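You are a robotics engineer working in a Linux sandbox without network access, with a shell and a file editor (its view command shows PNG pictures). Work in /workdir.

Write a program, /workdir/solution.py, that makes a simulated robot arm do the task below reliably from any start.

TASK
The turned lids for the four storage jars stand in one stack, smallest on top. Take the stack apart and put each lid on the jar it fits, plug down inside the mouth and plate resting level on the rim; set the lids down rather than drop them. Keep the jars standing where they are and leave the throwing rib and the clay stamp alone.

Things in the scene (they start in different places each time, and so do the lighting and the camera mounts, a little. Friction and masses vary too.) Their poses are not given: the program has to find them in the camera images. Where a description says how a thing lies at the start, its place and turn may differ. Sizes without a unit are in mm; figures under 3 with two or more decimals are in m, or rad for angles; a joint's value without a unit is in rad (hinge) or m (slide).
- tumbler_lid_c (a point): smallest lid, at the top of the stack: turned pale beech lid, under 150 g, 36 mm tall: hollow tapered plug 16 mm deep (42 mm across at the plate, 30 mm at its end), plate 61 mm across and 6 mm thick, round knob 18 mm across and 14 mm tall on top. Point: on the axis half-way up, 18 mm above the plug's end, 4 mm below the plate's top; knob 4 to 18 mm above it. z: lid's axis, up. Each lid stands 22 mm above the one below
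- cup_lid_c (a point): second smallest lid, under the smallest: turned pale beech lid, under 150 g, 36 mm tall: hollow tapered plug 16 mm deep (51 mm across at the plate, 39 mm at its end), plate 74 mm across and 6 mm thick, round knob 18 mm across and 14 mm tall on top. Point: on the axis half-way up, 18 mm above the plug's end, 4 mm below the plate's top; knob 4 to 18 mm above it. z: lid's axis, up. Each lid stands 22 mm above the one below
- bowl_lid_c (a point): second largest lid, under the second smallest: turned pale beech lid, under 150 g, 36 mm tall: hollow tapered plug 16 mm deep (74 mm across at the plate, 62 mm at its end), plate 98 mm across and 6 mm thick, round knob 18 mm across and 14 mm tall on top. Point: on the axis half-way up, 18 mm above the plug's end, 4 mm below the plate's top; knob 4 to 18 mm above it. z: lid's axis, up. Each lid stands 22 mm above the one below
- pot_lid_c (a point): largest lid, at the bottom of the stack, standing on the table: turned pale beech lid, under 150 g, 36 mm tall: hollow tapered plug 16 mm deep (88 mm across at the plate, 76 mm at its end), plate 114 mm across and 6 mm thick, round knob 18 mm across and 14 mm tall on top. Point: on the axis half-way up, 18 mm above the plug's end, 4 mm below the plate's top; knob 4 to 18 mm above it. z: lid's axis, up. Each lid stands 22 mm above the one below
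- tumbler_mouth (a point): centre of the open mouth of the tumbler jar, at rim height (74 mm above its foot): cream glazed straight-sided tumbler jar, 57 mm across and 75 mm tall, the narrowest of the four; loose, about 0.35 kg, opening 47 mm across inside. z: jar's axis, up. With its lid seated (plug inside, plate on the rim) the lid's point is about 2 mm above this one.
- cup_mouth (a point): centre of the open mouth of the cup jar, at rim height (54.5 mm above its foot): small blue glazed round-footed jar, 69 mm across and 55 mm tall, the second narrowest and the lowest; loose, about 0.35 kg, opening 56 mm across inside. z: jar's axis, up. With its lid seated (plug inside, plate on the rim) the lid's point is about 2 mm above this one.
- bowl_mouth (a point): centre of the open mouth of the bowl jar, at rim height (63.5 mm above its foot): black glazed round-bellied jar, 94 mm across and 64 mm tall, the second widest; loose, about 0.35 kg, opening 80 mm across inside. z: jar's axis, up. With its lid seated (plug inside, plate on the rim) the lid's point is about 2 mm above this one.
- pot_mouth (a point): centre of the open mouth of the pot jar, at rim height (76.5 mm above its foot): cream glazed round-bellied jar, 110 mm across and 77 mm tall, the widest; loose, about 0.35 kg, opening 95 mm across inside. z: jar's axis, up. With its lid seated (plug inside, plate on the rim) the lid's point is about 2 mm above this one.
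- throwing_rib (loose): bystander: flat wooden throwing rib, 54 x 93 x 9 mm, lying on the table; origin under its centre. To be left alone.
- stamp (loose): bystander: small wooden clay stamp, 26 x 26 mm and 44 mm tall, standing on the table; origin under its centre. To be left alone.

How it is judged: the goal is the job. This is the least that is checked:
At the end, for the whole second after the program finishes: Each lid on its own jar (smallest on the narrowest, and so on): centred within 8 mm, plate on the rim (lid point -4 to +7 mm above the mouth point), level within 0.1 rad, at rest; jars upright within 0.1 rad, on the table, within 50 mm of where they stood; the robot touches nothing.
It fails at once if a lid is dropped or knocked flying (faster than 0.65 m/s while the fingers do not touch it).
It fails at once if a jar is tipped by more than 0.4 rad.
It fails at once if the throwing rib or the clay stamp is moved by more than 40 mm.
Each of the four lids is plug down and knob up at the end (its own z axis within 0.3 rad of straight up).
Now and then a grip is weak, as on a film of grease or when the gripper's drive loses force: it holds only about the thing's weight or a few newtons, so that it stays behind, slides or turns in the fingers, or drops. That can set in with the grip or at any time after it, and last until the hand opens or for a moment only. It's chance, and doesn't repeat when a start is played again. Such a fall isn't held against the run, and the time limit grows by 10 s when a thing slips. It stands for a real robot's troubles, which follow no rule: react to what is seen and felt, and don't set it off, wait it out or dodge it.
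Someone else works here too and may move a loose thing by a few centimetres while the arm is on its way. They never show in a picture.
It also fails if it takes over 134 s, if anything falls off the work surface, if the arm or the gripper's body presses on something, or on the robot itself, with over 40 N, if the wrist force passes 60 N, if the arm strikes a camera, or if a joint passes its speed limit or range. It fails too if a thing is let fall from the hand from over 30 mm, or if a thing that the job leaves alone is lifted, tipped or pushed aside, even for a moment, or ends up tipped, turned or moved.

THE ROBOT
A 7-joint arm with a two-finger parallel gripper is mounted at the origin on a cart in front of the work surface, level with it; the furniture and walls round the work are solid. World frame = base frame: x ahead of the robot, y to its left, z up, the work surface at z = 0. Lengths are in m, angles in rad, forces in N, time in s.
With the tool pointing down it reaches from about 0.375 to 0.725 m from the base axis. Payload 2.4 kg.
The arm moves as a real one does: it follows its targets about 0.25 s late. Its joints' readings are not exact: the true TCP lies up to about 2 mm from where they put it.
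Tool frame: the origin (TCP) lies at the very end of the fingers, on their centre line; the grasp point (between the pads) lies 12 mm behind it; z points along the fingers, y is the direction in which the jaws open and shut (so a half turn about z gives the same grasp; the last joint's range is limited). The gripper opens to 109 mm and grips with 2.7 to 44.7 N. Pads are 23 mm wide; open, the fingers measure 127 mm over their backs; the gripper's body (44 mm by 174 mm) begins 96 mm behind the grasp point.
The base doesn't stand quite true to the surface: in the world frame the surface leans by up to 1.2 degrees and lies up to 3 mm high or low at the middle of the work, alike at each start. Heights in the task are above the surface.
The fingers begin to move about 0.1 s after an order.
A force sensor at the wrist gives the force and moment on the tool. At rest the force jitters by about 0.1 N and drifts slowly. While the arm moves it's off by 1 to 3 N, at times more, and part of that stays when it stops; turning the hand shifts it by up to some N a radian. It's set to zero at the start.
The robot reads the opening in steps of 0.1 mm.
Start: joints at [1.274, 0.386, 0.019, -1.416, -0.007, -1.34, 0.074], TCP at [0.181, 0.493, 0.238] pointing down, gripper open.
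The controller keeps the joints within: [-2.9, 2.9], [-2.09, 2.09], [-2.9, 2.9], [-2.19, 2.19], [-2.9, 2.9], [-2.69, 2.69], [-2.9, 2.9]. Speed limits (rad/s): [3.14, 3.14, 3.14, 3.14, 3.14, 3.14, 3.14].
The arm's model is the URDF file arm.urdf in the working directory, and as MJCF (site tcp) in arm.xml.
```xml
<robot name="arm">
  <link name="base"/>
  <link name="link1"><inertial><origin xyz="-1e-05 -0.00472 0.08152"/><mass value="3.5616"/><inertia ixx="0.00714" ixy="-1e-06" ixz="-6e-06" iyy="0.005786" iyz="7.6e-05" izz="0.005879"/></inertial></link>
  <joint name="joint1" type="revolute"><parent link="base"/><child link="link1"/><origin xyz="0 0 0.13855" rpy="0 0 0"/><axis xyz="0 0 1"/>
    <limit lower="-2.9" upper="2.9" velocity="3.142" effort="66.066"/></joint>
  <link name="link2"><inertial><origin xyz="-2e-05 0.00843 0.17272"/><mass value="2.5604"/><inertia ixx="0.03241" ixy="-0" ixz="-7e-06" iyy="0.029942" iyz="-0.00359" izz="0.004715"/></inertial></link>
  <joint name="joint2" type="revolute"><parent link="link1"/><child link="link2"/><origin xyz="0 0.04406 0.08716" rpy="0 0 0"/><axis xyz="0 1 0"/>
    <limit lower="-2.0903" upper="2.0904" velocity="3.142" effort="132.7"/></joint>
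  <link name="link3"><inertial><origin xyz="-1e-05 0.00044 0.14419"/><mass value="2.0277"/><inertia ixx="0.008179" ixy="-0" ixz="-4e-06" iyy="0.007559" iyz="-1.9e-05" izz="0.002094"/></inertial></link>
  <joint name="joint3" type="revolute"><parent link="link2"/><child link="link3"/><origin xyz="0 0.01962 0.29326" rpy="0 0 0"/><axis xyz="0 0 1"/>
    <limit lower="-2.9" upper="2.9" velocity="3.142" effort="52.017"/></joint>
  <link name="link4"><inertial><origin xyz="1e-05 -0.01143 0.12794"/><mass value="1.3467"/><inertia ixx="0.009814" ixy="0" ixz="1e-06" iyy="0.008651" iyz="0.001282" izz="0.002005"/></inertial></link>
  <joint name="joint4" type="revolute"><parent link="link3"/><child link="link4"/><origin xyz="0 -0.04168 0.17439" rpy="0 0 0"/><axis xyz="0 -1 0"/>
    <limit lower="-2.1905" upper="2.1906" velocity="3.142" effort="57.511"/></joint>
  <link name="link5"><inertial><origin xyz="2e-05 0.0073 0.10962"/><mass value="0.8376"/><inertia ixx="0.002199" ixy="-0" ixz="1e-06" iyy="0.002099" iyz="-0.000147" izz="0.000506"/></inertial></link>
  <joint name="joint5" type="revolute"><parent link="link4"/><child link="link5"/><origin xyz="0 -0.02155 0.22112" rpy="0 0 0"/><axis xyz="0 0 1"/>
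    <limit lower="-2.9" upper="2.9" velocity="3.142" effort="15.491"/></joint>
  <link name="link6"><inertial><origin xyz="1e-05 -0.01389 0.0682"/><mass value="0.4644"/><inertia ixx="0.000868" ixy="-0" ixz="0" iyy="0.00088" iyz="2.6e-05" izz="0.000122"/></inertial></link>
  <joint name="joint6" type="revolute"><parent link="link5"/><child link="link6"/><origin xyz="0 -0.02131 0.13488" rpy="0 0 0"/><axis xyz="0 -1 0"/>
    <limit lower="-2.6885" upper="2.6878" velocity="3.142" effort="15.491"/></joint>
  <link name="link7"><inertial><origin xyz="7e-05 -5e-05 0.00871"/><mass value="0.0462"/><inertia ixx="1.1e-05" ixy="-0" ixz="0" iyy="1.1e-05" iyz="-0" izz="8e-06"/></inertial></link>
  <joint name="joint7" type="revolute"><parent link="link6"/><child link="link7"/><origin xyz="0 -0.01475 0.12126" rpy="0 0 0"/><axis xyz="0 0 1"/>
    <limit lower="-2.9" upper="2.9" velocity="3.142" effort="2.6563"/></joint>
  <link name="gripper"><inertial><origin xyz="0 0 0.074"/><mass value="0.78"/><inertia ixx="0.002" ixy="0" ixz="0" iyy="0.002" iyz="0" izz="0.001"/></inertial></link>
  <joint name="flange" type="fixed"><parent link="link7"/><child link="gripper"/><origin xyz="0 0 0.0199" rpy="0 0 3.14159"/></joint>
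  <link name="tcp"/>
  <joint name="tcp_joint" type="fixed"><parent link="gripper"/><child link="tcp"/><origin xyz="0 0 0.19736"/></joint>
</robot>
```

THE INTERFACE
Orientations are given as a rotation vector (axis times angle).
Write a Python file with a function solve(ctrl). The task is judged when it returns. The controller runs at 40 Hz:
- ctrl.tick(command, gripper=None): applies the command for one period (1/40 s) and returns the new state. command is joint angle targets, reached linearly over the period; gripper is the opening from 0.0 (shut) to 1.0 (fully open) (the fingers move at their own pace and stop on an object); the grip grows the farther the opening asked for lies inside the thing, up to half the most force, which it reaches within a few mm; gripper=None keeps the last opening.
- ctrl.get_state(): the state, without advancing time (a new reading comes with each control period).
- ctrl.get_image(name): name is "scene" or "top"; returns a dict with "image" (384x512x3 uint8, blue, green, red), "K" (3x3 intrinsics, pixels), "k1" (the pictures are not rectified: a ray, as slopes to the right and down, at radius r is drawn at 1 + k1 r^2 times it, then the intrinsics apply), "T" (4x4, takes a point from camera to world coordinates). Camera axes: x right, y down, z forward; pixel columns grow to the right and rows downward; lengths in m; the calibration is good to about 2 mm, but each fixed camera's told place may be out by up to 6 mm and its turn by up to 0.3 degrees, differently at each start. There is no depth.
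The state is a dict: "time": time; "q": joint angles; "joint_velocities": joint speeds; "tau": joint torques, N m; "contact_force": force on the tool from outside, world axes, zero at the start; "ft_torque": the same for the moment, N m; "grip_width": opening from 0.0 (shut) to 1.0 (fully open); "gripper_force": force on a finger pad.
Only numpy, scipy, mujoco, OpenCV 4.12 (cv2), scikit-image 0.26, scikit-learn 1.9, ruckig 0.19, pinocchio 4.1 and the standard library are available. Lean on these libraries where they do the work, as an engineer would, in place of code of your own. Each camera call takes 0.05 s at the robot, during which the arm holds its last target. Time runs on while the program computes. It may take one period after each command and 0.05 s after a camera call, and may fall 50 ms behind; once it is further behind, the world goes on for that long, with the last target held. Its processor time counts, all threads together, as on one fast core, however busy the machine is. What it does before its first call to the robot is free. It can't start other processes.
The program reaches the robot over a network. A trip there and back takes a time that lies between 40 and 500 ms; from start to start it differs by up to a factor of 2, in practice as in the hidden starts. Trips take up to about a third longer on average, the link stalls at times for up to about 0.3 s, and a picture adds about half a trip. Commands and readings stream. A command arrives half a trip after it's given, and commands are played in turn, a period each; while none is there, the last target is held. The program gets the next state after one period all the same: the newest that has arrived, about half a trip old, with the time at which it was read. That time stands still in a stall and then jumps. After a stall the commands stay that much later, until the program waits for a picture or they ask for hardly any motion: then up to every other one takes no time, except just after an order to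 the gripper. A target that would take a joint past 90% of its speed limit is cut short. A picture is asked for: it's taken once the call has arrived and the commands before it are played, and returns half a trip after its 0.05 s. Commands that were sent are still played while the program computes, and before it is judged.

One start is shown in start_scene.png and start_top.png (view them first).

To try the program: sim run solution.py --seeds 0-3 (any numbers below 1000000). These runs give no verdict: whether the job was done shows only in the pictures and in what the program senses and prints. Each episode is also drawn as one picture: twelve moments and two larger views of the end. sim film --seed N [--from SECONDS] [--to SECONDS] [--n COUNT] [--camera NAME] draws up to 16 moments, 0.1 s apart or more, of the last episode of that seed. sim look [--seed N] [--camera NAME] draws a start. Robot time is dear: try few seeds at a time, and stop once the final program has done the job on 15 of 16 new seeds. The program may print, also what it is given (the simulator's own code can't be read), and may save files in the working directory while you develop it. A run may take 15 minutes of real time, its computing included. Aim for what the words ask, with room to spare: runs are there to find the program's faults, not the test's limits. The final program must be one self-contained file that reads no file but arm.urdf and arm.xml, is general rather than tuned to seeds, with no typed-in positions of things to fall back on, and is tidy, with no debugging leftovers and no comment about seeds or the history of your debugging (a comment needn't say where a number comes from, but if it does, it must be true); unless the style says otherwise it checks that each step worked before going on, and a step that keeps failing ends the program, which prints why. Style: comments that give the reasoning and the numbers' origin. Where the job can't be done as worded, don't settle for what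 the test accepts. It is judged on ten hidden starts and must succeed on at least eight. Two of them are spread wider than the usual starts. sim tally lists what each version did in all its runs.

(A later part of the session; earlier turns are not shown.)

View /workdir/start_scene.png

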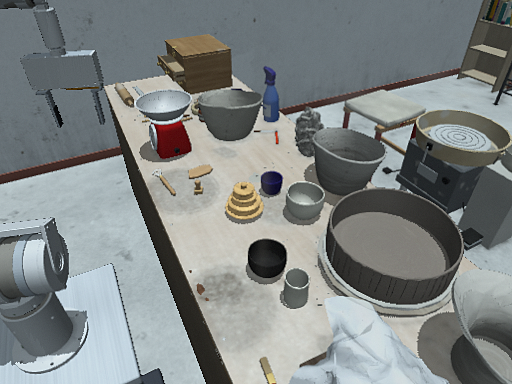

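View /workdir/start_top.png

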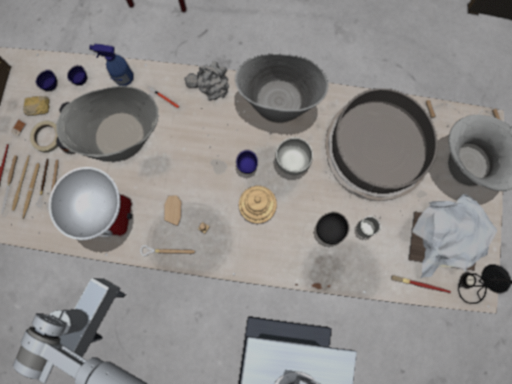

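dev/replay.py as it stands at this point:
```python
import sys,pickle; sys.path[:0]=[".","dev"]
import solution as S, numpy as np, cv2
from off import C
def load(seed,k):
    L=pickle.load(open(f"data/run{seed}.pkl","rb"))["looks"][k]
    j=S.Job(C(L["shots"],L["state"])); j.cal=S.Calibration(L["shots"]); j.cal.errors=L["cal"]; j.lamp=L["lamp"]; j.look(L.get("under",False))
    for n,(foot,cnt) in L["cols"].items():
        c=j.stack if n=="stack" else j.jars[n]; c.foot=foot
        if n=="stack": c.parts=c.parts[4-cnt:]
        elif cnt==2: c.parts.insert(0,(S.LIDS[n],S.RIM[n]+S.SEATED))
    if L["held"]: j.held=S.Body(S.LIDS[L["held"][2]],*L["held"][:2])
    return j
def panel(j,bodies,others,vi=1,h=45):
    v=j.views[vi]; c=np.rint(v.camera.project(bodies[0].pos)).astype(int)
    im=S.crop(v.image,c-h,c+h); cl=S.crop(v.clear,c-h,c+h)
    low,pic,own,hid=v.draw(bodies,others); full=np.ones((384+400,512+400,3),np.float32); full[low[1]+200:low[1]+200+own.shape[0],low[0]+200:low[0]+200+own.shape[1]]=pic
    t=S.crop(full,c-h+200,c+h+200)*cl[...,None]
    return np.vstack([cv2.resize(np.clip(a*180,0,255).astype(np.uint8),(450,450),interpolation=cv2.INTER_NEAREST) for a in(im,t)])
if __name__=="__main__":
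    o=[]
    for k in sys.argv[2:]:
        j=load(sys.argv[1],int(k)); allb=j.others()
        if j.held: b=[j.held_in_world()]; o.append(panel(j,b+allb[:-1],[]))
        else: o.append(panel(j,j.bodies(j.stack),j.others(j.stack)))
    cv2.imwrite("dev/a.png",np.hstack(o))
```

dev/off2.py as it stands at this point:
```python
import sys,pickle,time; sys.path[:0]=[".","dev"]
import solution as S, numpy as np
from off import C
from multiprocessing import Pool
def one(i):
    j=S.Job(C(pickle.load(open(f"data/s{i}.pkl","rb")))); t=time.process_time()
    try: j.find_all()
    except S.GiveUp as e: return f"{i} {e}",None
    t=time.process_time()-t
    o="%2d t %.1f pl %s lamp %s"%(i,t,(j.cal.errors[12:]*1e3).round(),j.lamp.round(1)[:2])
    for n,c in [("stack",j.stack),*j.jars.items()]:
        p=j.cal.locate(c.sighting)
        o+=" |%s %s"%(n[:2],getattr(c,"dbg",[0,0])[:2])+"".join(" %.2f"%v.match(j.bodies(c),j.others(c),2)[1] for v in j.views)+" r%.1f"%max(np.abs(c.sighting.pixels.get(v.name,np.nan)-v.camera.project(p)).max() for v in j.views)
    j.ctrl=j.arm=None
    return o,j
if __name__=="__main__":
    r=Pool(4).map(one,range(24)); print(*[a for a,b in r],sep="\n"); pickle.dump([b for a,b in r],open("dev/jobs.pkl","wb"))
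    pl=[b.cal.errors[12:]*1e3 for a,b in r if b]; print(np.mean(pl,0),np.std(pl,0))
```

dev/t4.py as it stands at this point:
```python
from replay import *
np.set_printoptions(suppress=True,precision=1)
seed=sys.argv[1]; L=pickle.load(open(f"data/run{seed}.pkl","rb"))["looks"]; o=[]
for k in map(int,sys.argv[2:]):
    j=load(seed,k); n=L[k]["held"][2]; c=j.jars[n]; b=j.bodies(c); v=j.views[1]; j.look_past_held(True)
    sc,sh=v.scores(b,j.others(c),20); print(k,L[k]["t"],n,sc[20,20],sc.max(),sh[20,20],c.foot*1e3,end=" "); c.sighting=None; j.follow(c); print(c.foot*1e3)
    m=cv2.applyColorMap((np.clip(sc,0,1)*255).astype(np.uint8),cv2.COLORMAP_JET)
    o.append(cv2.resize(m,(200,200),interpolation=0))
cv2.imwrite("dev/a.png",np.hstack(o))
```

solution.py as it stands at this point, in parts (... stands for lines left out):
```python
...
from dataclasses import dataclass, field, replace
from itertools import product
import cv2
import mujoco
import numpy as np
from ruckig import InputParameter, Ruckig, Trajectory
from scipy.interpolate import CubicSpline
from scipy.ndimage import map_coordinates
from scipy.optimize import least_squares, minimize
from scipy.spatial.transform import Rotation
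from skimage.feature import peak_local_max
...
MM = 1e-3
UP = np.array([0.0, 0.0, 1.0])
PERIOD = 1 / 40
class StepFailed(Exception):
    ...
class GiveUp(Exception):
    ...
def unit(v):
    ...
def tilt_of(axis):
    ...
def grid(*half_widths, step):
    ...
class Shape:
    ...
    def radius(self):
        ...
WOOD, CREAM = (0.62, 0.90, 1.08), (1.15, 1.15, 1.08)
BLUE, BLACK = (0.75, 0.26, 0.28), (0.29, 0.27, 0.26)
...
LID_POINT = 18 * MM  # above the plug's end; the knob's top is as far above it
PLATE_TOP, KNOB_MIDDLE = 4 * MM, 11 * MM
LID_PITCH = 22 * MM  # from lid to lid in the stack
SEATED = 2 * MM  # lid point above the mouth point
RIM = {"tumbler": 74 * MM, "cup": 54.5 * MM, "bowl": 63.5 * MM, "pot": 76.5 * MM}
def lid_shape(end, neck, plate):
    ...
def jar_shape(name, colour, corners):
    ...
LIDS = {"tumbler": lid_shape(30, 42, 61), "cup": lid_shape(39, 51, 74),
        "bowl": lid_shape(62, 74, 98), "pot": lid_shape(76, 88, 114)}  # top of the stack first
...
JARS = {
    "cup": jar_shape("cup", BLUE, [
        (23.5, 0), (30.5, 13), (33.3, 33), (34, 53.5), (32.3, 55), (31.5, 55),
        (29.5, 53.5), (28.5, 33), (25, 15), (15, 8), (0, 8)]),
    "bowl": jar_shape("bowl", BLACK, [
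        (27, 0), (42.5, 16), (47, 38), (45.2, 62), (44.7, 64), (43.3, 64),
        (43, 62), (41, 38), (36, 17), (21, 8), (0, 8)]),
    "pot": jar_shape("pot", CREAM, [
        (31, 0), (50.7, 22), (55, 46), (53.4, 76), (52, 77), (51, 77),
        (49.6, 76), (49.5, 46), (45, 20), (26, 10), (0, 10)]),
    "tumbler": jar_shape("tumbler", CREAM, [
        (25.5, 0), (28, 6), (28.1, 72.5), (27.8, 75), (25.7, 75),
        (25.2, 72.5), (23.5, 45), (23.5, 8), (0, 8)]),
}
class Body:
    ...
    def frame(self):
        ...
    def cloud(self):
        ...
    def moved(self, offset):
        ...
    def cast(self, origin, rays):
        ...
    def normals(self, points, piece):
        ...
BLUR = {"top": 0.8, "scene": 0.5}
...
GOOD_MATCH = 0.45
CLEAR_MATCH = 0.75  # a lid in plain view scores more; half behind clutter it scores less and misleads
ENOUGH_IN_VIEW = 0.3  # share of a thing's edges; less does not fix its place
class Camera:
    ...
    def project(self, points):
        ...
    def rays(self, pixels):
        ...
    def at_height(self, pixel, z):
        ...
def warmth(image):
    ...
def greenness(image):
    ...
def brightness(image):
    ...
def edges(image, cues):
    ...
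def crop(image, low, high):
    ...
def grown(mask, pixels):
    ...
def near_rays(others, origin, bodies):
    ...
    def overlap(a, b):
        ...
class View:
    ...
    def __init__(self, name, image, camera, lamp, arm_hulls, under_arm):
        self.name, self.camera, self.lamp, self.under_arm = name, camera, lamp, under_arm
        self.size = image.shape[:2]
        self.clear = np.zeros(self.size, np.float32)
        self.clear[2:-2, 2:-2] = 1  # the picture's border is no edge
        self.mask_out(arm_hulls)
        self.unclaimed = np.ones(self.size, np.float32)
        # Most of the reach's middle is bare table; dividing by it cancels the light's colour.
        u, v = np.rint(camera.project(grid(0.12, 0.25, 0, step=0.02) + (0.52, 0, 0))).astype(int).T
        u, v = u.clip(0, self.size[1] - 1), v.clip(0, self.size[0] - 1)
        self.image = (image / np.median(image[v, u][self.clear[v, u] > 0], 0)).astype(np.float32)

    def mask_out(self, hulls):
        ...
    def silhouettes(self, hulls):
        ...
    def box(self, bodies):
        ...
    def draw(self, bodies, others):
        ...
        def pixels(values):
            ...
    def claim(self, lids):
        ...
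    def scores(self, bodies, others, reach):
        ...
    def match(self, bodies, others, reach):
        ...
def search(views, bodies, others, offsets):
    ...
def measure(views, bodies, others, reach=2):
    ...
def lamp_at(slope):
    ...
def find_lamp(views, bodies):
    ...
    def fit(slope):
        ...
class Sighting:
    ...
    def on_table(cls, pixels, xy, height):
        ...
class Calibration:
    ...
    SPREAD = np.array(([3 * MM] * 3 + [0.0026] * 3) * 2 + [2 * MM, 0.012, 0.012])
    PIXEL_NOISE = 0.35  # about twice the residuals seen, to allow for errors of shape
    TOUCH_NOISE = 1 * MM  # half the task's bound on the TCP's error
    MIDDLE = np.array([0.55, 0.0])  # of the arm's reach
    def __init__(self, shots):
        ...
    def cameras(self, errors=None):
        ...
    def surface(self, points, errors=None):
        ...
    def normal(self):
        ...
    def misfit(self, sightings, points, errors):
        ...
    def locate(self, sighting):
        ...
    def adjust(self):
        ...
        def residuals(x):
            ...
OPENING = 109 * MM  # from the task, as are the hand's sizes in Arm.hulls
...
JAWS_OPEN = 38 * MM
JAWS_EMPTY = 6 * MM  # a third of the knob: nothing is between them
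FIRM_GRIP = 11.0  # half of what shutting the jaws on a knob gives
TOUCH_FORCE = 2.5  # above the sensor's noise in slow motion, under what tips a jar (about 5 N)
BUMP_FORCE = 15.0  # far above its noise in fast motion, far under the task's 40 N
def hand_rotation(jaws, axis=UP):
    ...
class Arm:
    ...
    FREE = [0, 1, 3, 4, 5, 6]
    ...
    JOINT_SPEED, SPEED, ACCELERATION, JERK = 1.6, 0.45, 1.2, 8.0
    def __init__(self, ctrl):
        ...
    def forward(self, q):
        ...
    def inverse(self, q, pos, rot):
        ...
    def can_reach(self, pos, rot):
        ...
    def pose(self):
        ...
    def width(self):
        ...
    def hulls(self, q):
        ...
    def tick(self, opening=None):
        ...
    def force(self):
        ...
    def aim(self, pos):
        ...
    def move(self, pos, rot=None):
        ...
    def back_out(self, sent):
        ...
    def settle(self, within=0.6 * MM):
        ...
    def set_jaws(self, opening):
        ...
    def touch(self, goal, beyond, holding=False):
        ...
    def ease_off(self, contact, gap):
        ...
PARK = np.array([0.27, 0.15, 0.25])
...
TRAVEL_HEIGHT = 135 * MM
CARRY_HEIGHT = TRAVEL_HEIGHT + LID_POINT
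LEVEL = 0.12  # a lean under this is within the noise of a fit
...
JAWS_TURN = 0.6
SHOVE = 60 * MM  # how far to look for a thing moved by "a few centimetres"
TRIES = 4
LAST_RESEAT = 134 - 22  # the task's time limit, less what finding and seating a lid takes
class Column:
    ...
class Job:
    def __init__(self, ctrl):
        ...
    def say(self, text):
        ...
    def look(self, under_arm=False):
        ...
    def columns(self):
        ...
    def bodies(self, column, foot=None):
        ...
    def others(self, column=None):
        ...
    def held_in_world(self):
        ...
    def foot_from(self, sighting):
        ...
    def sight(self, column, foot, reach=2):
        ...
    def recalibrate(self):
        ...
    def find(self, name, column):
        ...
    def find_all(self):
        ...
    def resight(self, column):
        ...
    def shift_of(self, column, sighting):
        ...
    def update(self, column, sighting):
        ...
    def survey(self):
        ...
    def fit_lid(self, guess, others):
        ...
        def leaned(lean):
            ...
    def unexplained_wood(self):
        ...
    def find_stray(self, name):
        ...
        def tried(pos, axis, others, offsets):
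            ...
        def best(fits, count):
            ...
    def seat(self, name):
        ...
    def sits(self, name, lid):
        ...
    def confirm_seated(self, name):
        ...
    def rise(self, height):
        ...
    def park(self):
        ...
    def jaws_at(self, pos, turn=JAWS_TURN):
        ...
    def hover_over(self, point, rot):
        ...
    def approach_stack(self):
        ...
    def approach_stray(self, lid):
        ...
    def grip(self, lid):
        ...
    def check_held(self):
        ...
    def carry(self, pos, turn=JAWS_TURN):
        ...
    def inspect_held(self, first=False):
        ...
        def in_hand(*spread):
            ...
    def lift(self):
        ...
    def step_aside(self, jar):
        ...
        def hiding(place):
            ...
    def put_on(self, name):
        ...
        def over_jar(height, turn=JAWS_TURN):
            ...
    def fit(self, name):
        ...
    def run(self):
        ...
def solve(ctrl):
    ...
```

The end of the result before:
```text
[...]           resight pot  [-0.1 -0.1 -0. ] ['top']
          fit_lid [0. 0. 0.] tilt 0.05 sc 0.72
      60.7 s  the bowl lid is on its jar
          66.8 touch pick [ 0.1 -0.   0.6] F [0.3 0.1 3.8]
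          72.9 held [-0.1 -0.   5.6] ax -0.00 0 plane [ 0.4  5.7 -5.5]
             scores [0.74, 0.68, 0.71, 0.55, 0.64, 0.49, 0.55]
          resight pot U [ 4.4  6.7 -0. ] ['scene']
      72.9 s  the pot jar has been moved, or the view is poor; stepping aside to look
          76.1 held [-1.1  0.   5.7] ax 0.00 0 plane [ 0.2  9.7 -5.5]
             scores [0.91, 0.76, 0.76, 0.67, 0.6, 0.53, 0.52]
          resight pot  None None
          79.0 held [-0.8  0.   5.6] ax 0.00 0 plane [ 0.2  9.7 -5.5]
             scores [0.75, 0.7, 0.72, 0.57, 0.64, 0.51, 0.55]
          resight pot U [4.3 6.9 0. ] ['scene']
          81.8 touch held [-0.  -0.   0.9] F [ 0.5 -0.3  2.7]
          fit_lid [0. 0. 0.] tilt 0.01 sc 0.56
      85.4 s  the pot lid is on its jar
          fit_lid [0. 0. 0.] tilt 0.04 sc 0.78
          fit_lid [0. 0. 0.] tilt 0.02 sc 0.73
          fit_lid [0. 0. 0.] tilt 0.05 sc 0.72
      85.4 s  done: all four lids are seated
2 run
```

```bash
cd /workdir; cat > dev/t9.py <<'E'
from replay import *
J=pickle.load(open("dev/jobs.pkl","rb"))+[load(105,1),load(106,1)]; o=[]
for j in J:
    v=j.views[1]; im=cv2.GaussianBlur(v.image,(0,0),1); b=im[...,0]/im[...,1]
    def at(p,h=4):
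        u,w=np.rint(v.camera.project(np.array(p))).astype(int); return np.median(b[w-h:w+h,u-h:u+h])
    m=cv2.erode(v.silhouettes([j.bodies(j.jars["pot"])[0].cloud()]),np.ones((7,7)))>0
    print("cloth %.3f pot med %.3f max %.3f"%(np.median(b[350:380,350:385]),np.median(b[m]),np.percentile(b[m],97)),end=" | ")
    mk=cv2.morphologyEx(((b>1.055)&(im.mean(2)>.6)).astype(np.uint8),cv2.MORPH_OPEN,np.ones((7,7)))
    a=np.clip(v.image*170,0,255).astype(np.uint8); a[mk>0]=(0,0,255); o.append(a[130:384,150:430])
o+=[o[0]*0]*2
cv2.imwrite("dev/a.png",np.vstack([np.hstack(o[i:i+7]) for i in range(0,28,7)]))
E
python3 dev/t9.py
```

View /workdir/dev/a.png

```text
cloth 1.097 pot med 1.005 max 1.013 | cloth 1.112 pot med 1.014 max 1.029 | cloth 1.113 pot med 1.018 max 1.024 | cloth 1.118 pot med 1.023 max 1.030 | cloth 1.105 pot med 1.008 max 1.026 | cloth 1.113 pot med 1.003 max 1.025 | cloth 1.088 pot med 1.011 max 1.020 | cloth 1.104 pot med 1.007 max 1.017 | cloth 1.128 pot med 1.005 max 1.022 | cloth 1.094 pot med 1.004 max 1.011 | cloth 1.106 pot med 1.009 max 1.018 | cloth 1.123 pot med 1.024 max 1.031 | cloth 1.105 pot med 1.015 max 1.023 | cloth 1.113 pot med 1.018 max 1.023 | cloth 1.103 pot med 1.009 max 1.016 | cloth 1.090 pot med 0.998 max 1.006 | cloth 1.096 pot med 0.999 max 1.012 | cloth 1.105 pot med 1.008 max 1.021 | cloth 1.109 pot med 1.017 max 1.031 | cloth 1.118 pot med 1.020 max 1.027 | cloth 1.109 pot med 1.022 max 1.032 | cloth 1.098 pot med 1.010 max 1.025 | cloth 1.108 pot med 0.998 max 1.010 | cloth 1.147 pot med 1.048 max 1.054 | cloth 1.088 pot med 0.996 max 1.006 | cloth 1.160 pot med 1.064 max 1.160 |
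```

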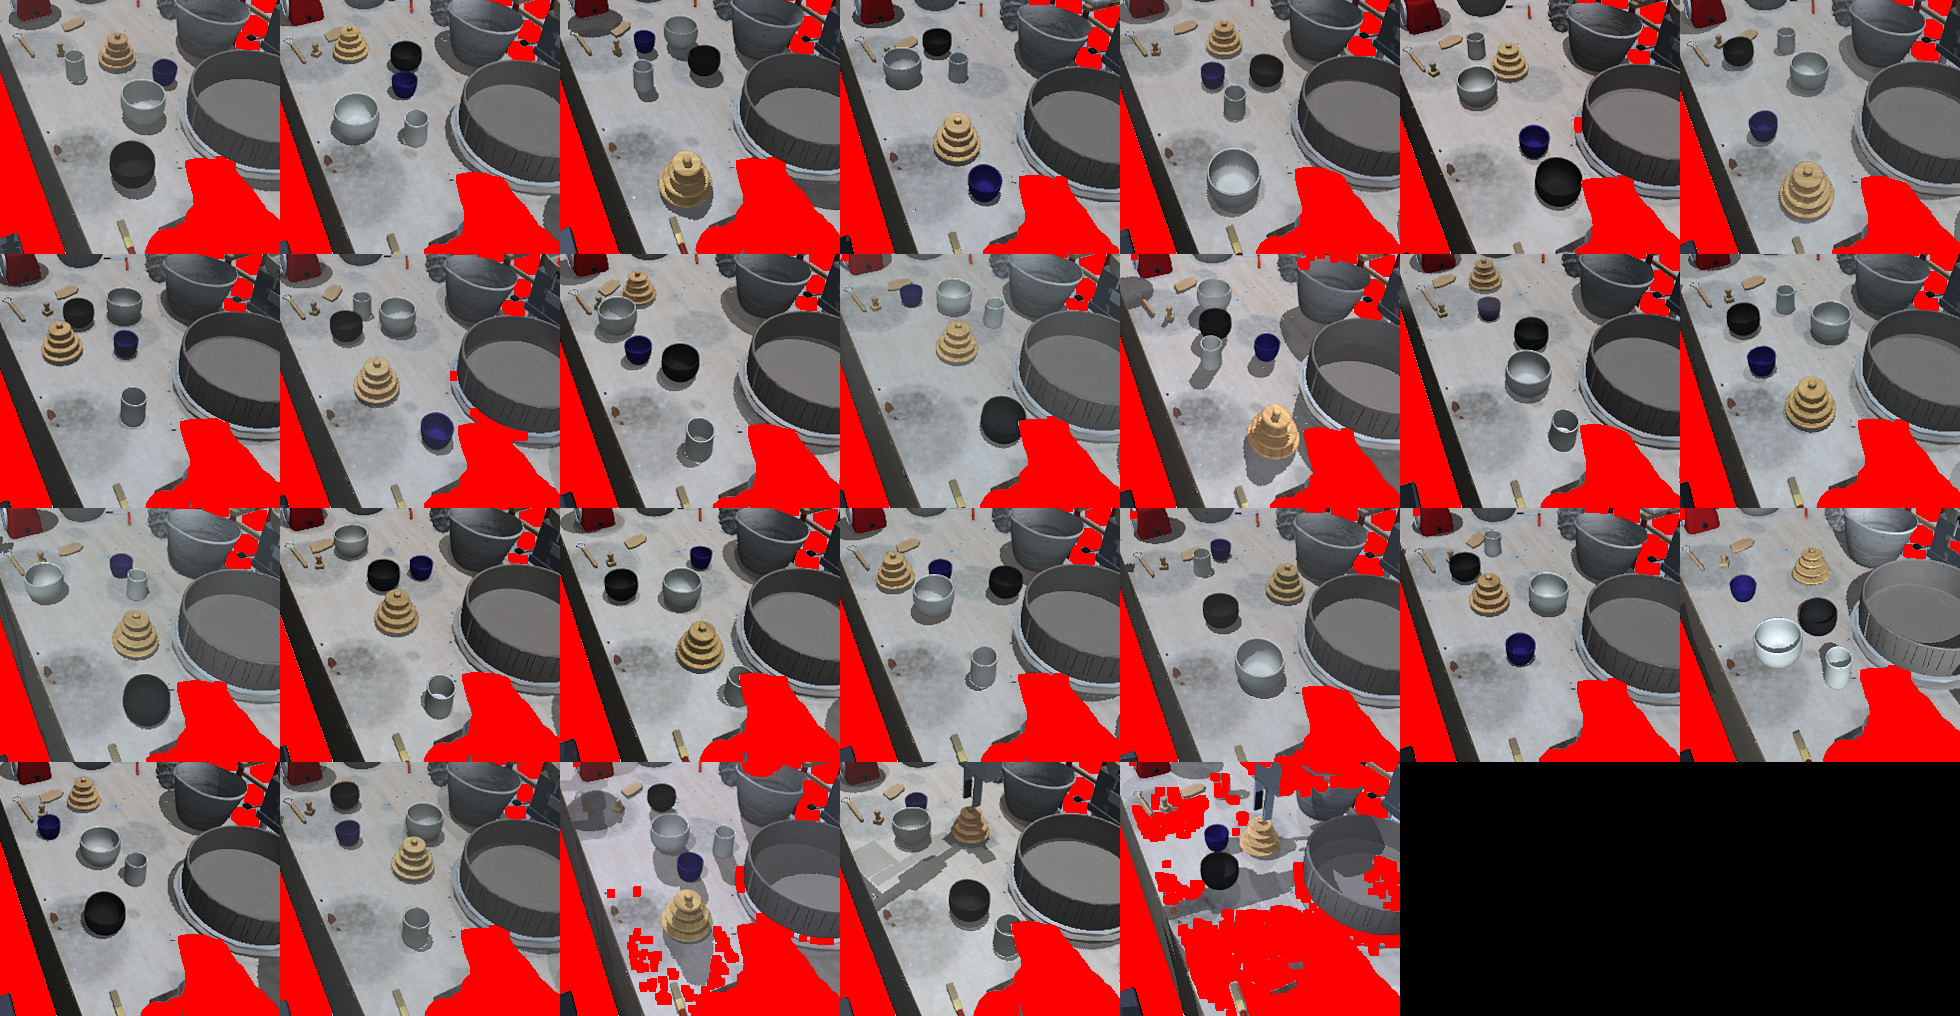

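```bash
cd /workdir; python3 - <<'E'
s=open("solution.py").read()
def rep(a,b):
    global s
    assert s.count(a)==1,(s.count(a),a)
    s=s.replace(a,b)
rep('''        self.image = (image / np.median(image[v, u][self.clear[v, u] > 0], 0)).astype(np.float32)
''','''        table = image[v, u][self.clear[v, u] > 0] + 1.0
        light = table.mean(1, keepdims=True)  # hue and brightness apart, as part of the table is in shade
        self.image = (image / np.median(table / light, 0) / np.percentile(light, 60)).astype(np.float32)
        if name == "scene":
            self.mask_cloth()

    def mask_cloth(self):
        """Mask the pale blue cloth, which can hide part of a jar from the side camera.
        In sample pictures its blue over green was 1.09 or more, the cream glaze's up to 1.03."""
        smooth = cv2.GaussianBlur(self.image, (0, 0), 1) + 1e-3
        blueness = smooth[..., 0] / smooth[..., 1]
        cloth = (1.06 < blueness) & (blueness < 1.3) & (smooth.mean(2) > 0.5)  # the blue jar is darker and bluer
        self.clear *= 1 - grown(cv2.morphologyEx(cloth.astype(np.uint8), cv2.MORPH_OPEN, np.ones((9, 9))), 2)
''')
open("solution.py","w").write(s)
E
export OMP_NUM_THREADS=1; python3 dev/off2.py | sed 's/\[0, 0\]//g' | cut -c1-150; sed -i 's/; a\[mk>0\]=/; a[v.clear==0]=/' dev/t9.py; python3 dev/t9.py; cat > dev/t10.py <<'E'
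from replay import *
np.set_printoptions(suppress=True,precision=1)
for seed in (105,106):
    Ls=pickle.load(open(f"data/run{seed}.pkl","rb"))["looks"]; n="tumbler" if seed==105 else "pot"
    for k,L in enumerate(Ls[1:],1):
        j=load(seed,k); c=j.jars[n]; v=j.views[1]; o=""
        if j.held:
            b=j.held_in_world(); o="held %.2f %.2f"%v.match([b],j.others(),3)[1:]
            for w in j.views: w.mask_out([b.cloud()])
        if not L["under"] or (j.held and L["held"][2]==n):
            s=j.resight(c); print(seed,k,L["under"],o,s and ((j.foot_from(s)-c.foot)*1e3,list(s.pixels)),["%.2f/%.2f"%w.match(j.bodies(c),j.others(c),3)[1:] for w in j.views])
E
echo; python3 dev/t10.py
```

View /workdir/dev/a.png

```text
 0 t 4.7 pl [ 0.  9. -2.] lamp [0.5 0.2] |st  0.84 0.89 r0.2 |cu  0.93 0.77 r0.2 |bo  0.96 0.83 r0.1 |po  0.86 0.70 r0.2 |tu  0.75 0.75 r0.2
 1 t 4.1 pl [-1. 10.  1.] lamp [ 0.8 -0.1] |st  0.90 0.88 r0.1 |cu  0.94 0.81 r0.2 |bo  0.96 0.82 r0.1 |po  0.85 0.74 r0.0 |tu  0.84 0.78 r0.1
 2 t 4.3 pl [ 0. 11. -2.] lamp [0.6 0.8] |st  0.88 0.77 r0.1 |cu  0.88 0.80 r0.0 |bo  0.90 0.76 r0.1 |po  0.80 0.76 r0.1 |tu  0.77 0.69 r0.3
 3 t 4.1 pl [  0.   6. -14.] lamp [ 0.3 -0. ] |st  0.89 0.89 r0.0 |cu  0.92 0.81 r0.1 |bo  0.94 0.79 r0.2 |po  0.74 0.69 r0.3 |tu  0.86 0.79 r0.2
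 4 t 4.6 pl [-0.  6. -1.] lamp [0.6 0.2] |st  0.88 0.92 r0.1 |cu  0.92 0.78 r0.1 |bo  0.96 0.88 r0.2 |po  0.79 0.71 r0.2 |tu  0.92 0.80 r0.3
 5 t 4.1 pl [ 0. -2. -6.] lamp [ 0.2 -0.4] |st  0.81 0.89 r0.2 |cu  0.91 0.81 r0.2 |bo  0.94 0.82 r0.2 |po  0.72 0.72 r0.2 |tu  0.67 0.79 r0.5
 6 t 4.6 pl [ 0. 10. -7.] lamp [0.7 0. ] |st  0.91 0.87 r0.0 |cu  0.86 0.78 r0.0 |bo  0.94 0.84 r0.2 |po  0.85 0.75 r0.2 |tu  0.88 0.85 r0.1
 7 t 4.1 pl [-0. 10. -1.] lamp [0.5 0.2] |st  0.88 0.87 r0.1 |cu  0.92 0.78 r0.1 |bo  0.95 0.84 r0.3 |po  0.92 0.71 r0.2 |tu  0.87 0.78 r0.3
 8 t 3.9 pl [  0.  13. -10.] lamp [0.3 0. ] |st  0.81 0.89 r0.1 |cu  0.91 0.76 r0.1 |bo  0.96 0.89 r0.1 |po  0.77 0.70 r0.3 |tu  0.83 0.83 r0.2
 9 t 3.9 pl [0. 7. 1.] lamp [0.9 0.1] |st  0.88 0.92 r0.1 |cu  0.92 0.77 r0.1 |bo  0.95 0.81 r0.2 |po  0.85 0.67 r0.2 |tu  0.86 0.79 r0.0
10 t 4.2 pl [0. 4. 3.] lamp [ 0.2 -0.3] |st  0.92 0.91 r0.1 |cu  0.84 0.84 r0.1 |bo  0.96 0.85 r0.1 |po  0.71 0.77 r0.1 |tu  0.87 0.79 r0.0
11 t 4.5 pl [-0. 10. -9.] lamp [1.6 1. ] |st  0.87 0.72 r0.1 |cu  0.88 0.83 r0.1 |bo  0.84 0.78 r0.2 |po  0.75 0.71 r0.2 |tu  0.85 0.76 r0.2
12 t 4.1 pl [-1. -1. -6.] lamp [0.5 0. ] |st  0.87 0.90 r0.2 |cu  0.92 0.72 r0.1 |bo  0.96 0.82 r0.2 |po  0.89 0.74 r0.2 |tu  0.89 0.75 r0.1
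13 t 4.7 pl [-0. 13. -7.] lamp [0.3 0. ] |st  0.90 0.90 r0.1 |cu  0.91 0.81 r0.0 |bo  0.96 0.83 r0.1 |po  0.88 0.71 r0.2 |tu  0.91 0.83 r0.1
14 t 4.0 pl [ 0. 13.  0.] lamp [ 0.1 -0.5] |st  0.89 0.88 r0.1 |cu  0.88 0.79 r0.3 |bo  0.94 0.88 r0.0 |po  0.71 0.66 r0.2 |tu  0.81 0.79 r0.2
15 t 4.6 pl [-1.  8. -1.] lamp [ 0.5 -0.1] |st  0.86 0.90 r0.0 |cu  0.87 0.79 r0.2 |bo  0.97 0.83 r0.1 |po  0.83 0.73 r0.0 |tu  0.80 0.74 r0.2
16 t 5.1 pl [ 0. 15. -7.] lamp [ 0.6 -0.1] |st  0.90 0.88 r0.2 |cu  0.92 0.81 r0.1 |bo  0.95 0.82 r0.2 |po  0.88 0.72 r0.1 |tu  0.86 0.67 r0.3
17 t 5.7 pl [ 0. 11. -7.] lamp [0.9 0.2] |st  0.90 0.87 r0.2 |cu  0.89 0.78 r0.1 |bo  0.95 0.82 r0.1 |po  0.90 0.74 r0.1 |tu  0.85 0.75 r0.1
18 t 5.5 pl [-1. 11. -3.] lamp [0.2 0.2] |st  0.86 0.89 r0.1 |cu  0.92 0.79 r0.2 |bo  0.96 0.87 r0.1 |po  0.86 0.75 r0.1 |tu  0.86 0.77 r0.2
19 t 4.8 pl [-1. 10. -7.] lamp [ 0.3 -0.1] |st  0.87 0.91 r0.0 |cu  0.93 0.81 r0.2 |bo  0.95 0.83 r0.1 |po  0.90 0.71 r0.2 |tu  0.84 0.81 r0.2
20 t 5.6 pl [ 0. 13. -4.] lamp [-0.1 -1.5] |st  0.91 0.82 r0.1 |cu  0.91 0.83 r0.1 |bo  0.83 0.78 r0.3 |po  0.72 0.57 r0.1 |tu  0.90 0.65 r0.2
21 t 5.0 pl [0. 8. 4.] lamp [ 0.6 -0.6] |st  0.87 0.94 r0.1 |cu  0.84 0.82 r0.1 |bo  0.94 0.84 r0.1 |po  0.89 0.77 r0.1 |tu  0.90 0.83 r0.1
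22 t 5.6 pl [-0. 13. -9.] lamp [0.3 0.3] |st  0.80 0.84 r0.1 |cu  0.92 0.77 r0.1 |bo  0.95 0.84 r0.3 |po  0.87 0.71 r0.2 |tu  0.86 0.76 r0.1
23 t 5.6 pl [ 0.  5. -1.] lamp [1.1 2.2] |st  0.87 0.72 r0.2 |cu  0.86 0.81 r0.1 |bo  0.80 0.86 r0.2 |po  0.67 0.74 r0.1 |tu  0.85 0.80 r0.1
[-0.02  8.85 -3.84] [0.34 4.15 4.39]
cloth 1.089 pot med 0.998 max 1.006 | cloth 1.093 pot med 0.997 max 1.011 | cloth 1.099 pot med 1.005 max 1.011 | cloth 1.098 pot med 1.005 max 1.012 | cloth 1.099 pot med 1.002 max 1.020 | cloth 1.100 pot med 0.991 max 1.013 | cloth 1.080 pot med 1.004 max 1.013 | cloth 1.090 pot med 0.994 max 1.004 | cloth 1.119 pot med 0.997 max 1.013 | cloth 1.085 pot med 0.996 max 1.002 | cloth 1.100 pot med 1.003 max 1.012 | cloth 1.102 pot med 1.006 max 1.012 | cloth 1.088 pot med 0.999 max 1.007 | cloth 1.099 pot med 1.005 max 1.010 | cloth 1.102 pot med 1.008 max 1.015 | cloth 1.094 pot med 1.002 max 1.009 | cloth 1.095 pot med 0.999 max 1.012 | cloth 1.092 pot med 0.996 max 1.009 | cloth 1.088 pot med 0.998 max 1.012 | cloth 1.100 pot med 1.002 max 1.010 | cloth 1.087 pot med 1.002 max 1.012 | cloth 1.081 pot med 0.994 max 1.009 | cloth 1.104 pot med 0.995 max 1.007 | cloth 1.097 pot med 1.002 max 1.008 | cloth 1.089 pot med 0.997 max 1.007 | cloth 1.093 pot med 1.002 max 1.093 | 
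105 2 True held 0.88 0.56 (array([-0.7, -0.9, -0.3]), ['top', 'scene']) ['0.56/0.32', '0.71/0.46']
105 3 True held 0.91 0.50 (array([-0.5, -1.7, -0. ]), ['scene']) ['0.35/0.30', '0.70/0.46']
105 4 True held 0.92 0.62 (array([ 0.2, -0.1, -0.2]), ['top', 'scene']) ['0.87/1.00', '0.77/0.69']
105 5 True held 0.83 0.52 (array([-0.9, -0.8, -0.3]), ['top', 'scene']) ['0.78/0.28', '0.69/0.46']
105 6 True held 0.88 0.42 (array([-0.6, -0.7, -0.2]), ['top', 'scene']) ['0.62/0.31', '0.71/0.46']
105 7 False  (array([0.8, 0.7, 0. ]), ['top', 'scene']) ['0.88/1.00', '0.78/0.72']
105 11 False  (array([ 0.2, -0.3, -0. ]), ['top', 'scene']) ['0.88/1.00', '0.80/0.71']
105 14 False  (array([ 0.1, -0.2, -0. ]), ['top', 'scene']) ['0.88/1.00', '0.80/0.71']
105 17 False  (array([ 0.1, -0.2, -0. ]), ['top', 'scene']) ['0.88/1.00', '0.80/0.71']
106 4 False  (array([-0.7, -2.4,  0.6]), ['top', 'scene']) ['0.46/1.00', '0.50/0.79']
106 7 False  (array([0.6, 2.7, 0.5]), ['top', 'scene']) ['0.46/1.00', '0.50/0.78']
106 10 False  (array([0.7, 2.4, 0.5]), ['top', 'scene']) ['0.47/1.00', '0.52/0.78']
106 12 True held 0.91 0.53 (array([ 4.4,  6.6, -0. ]), ['scene']) ['0.78/0.21', '0.70/0.39']
106 13 True held 0.92 0.82 (array([3.2, 5.2, 0.1]), ['top', 'scene']) ['0.84/1.00', '0.70/0.80']
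106 14 True held 0.92 0.53 (array([4.3, 6.7, 0. ]), ['scene']) ['0.81/0.21', '0.72/0.39']
106 15 False  (array([ 0.5, -0.4,  0.1]), ['top', 'scene']) ['0.61/1.00', '0.53/0.82']
```

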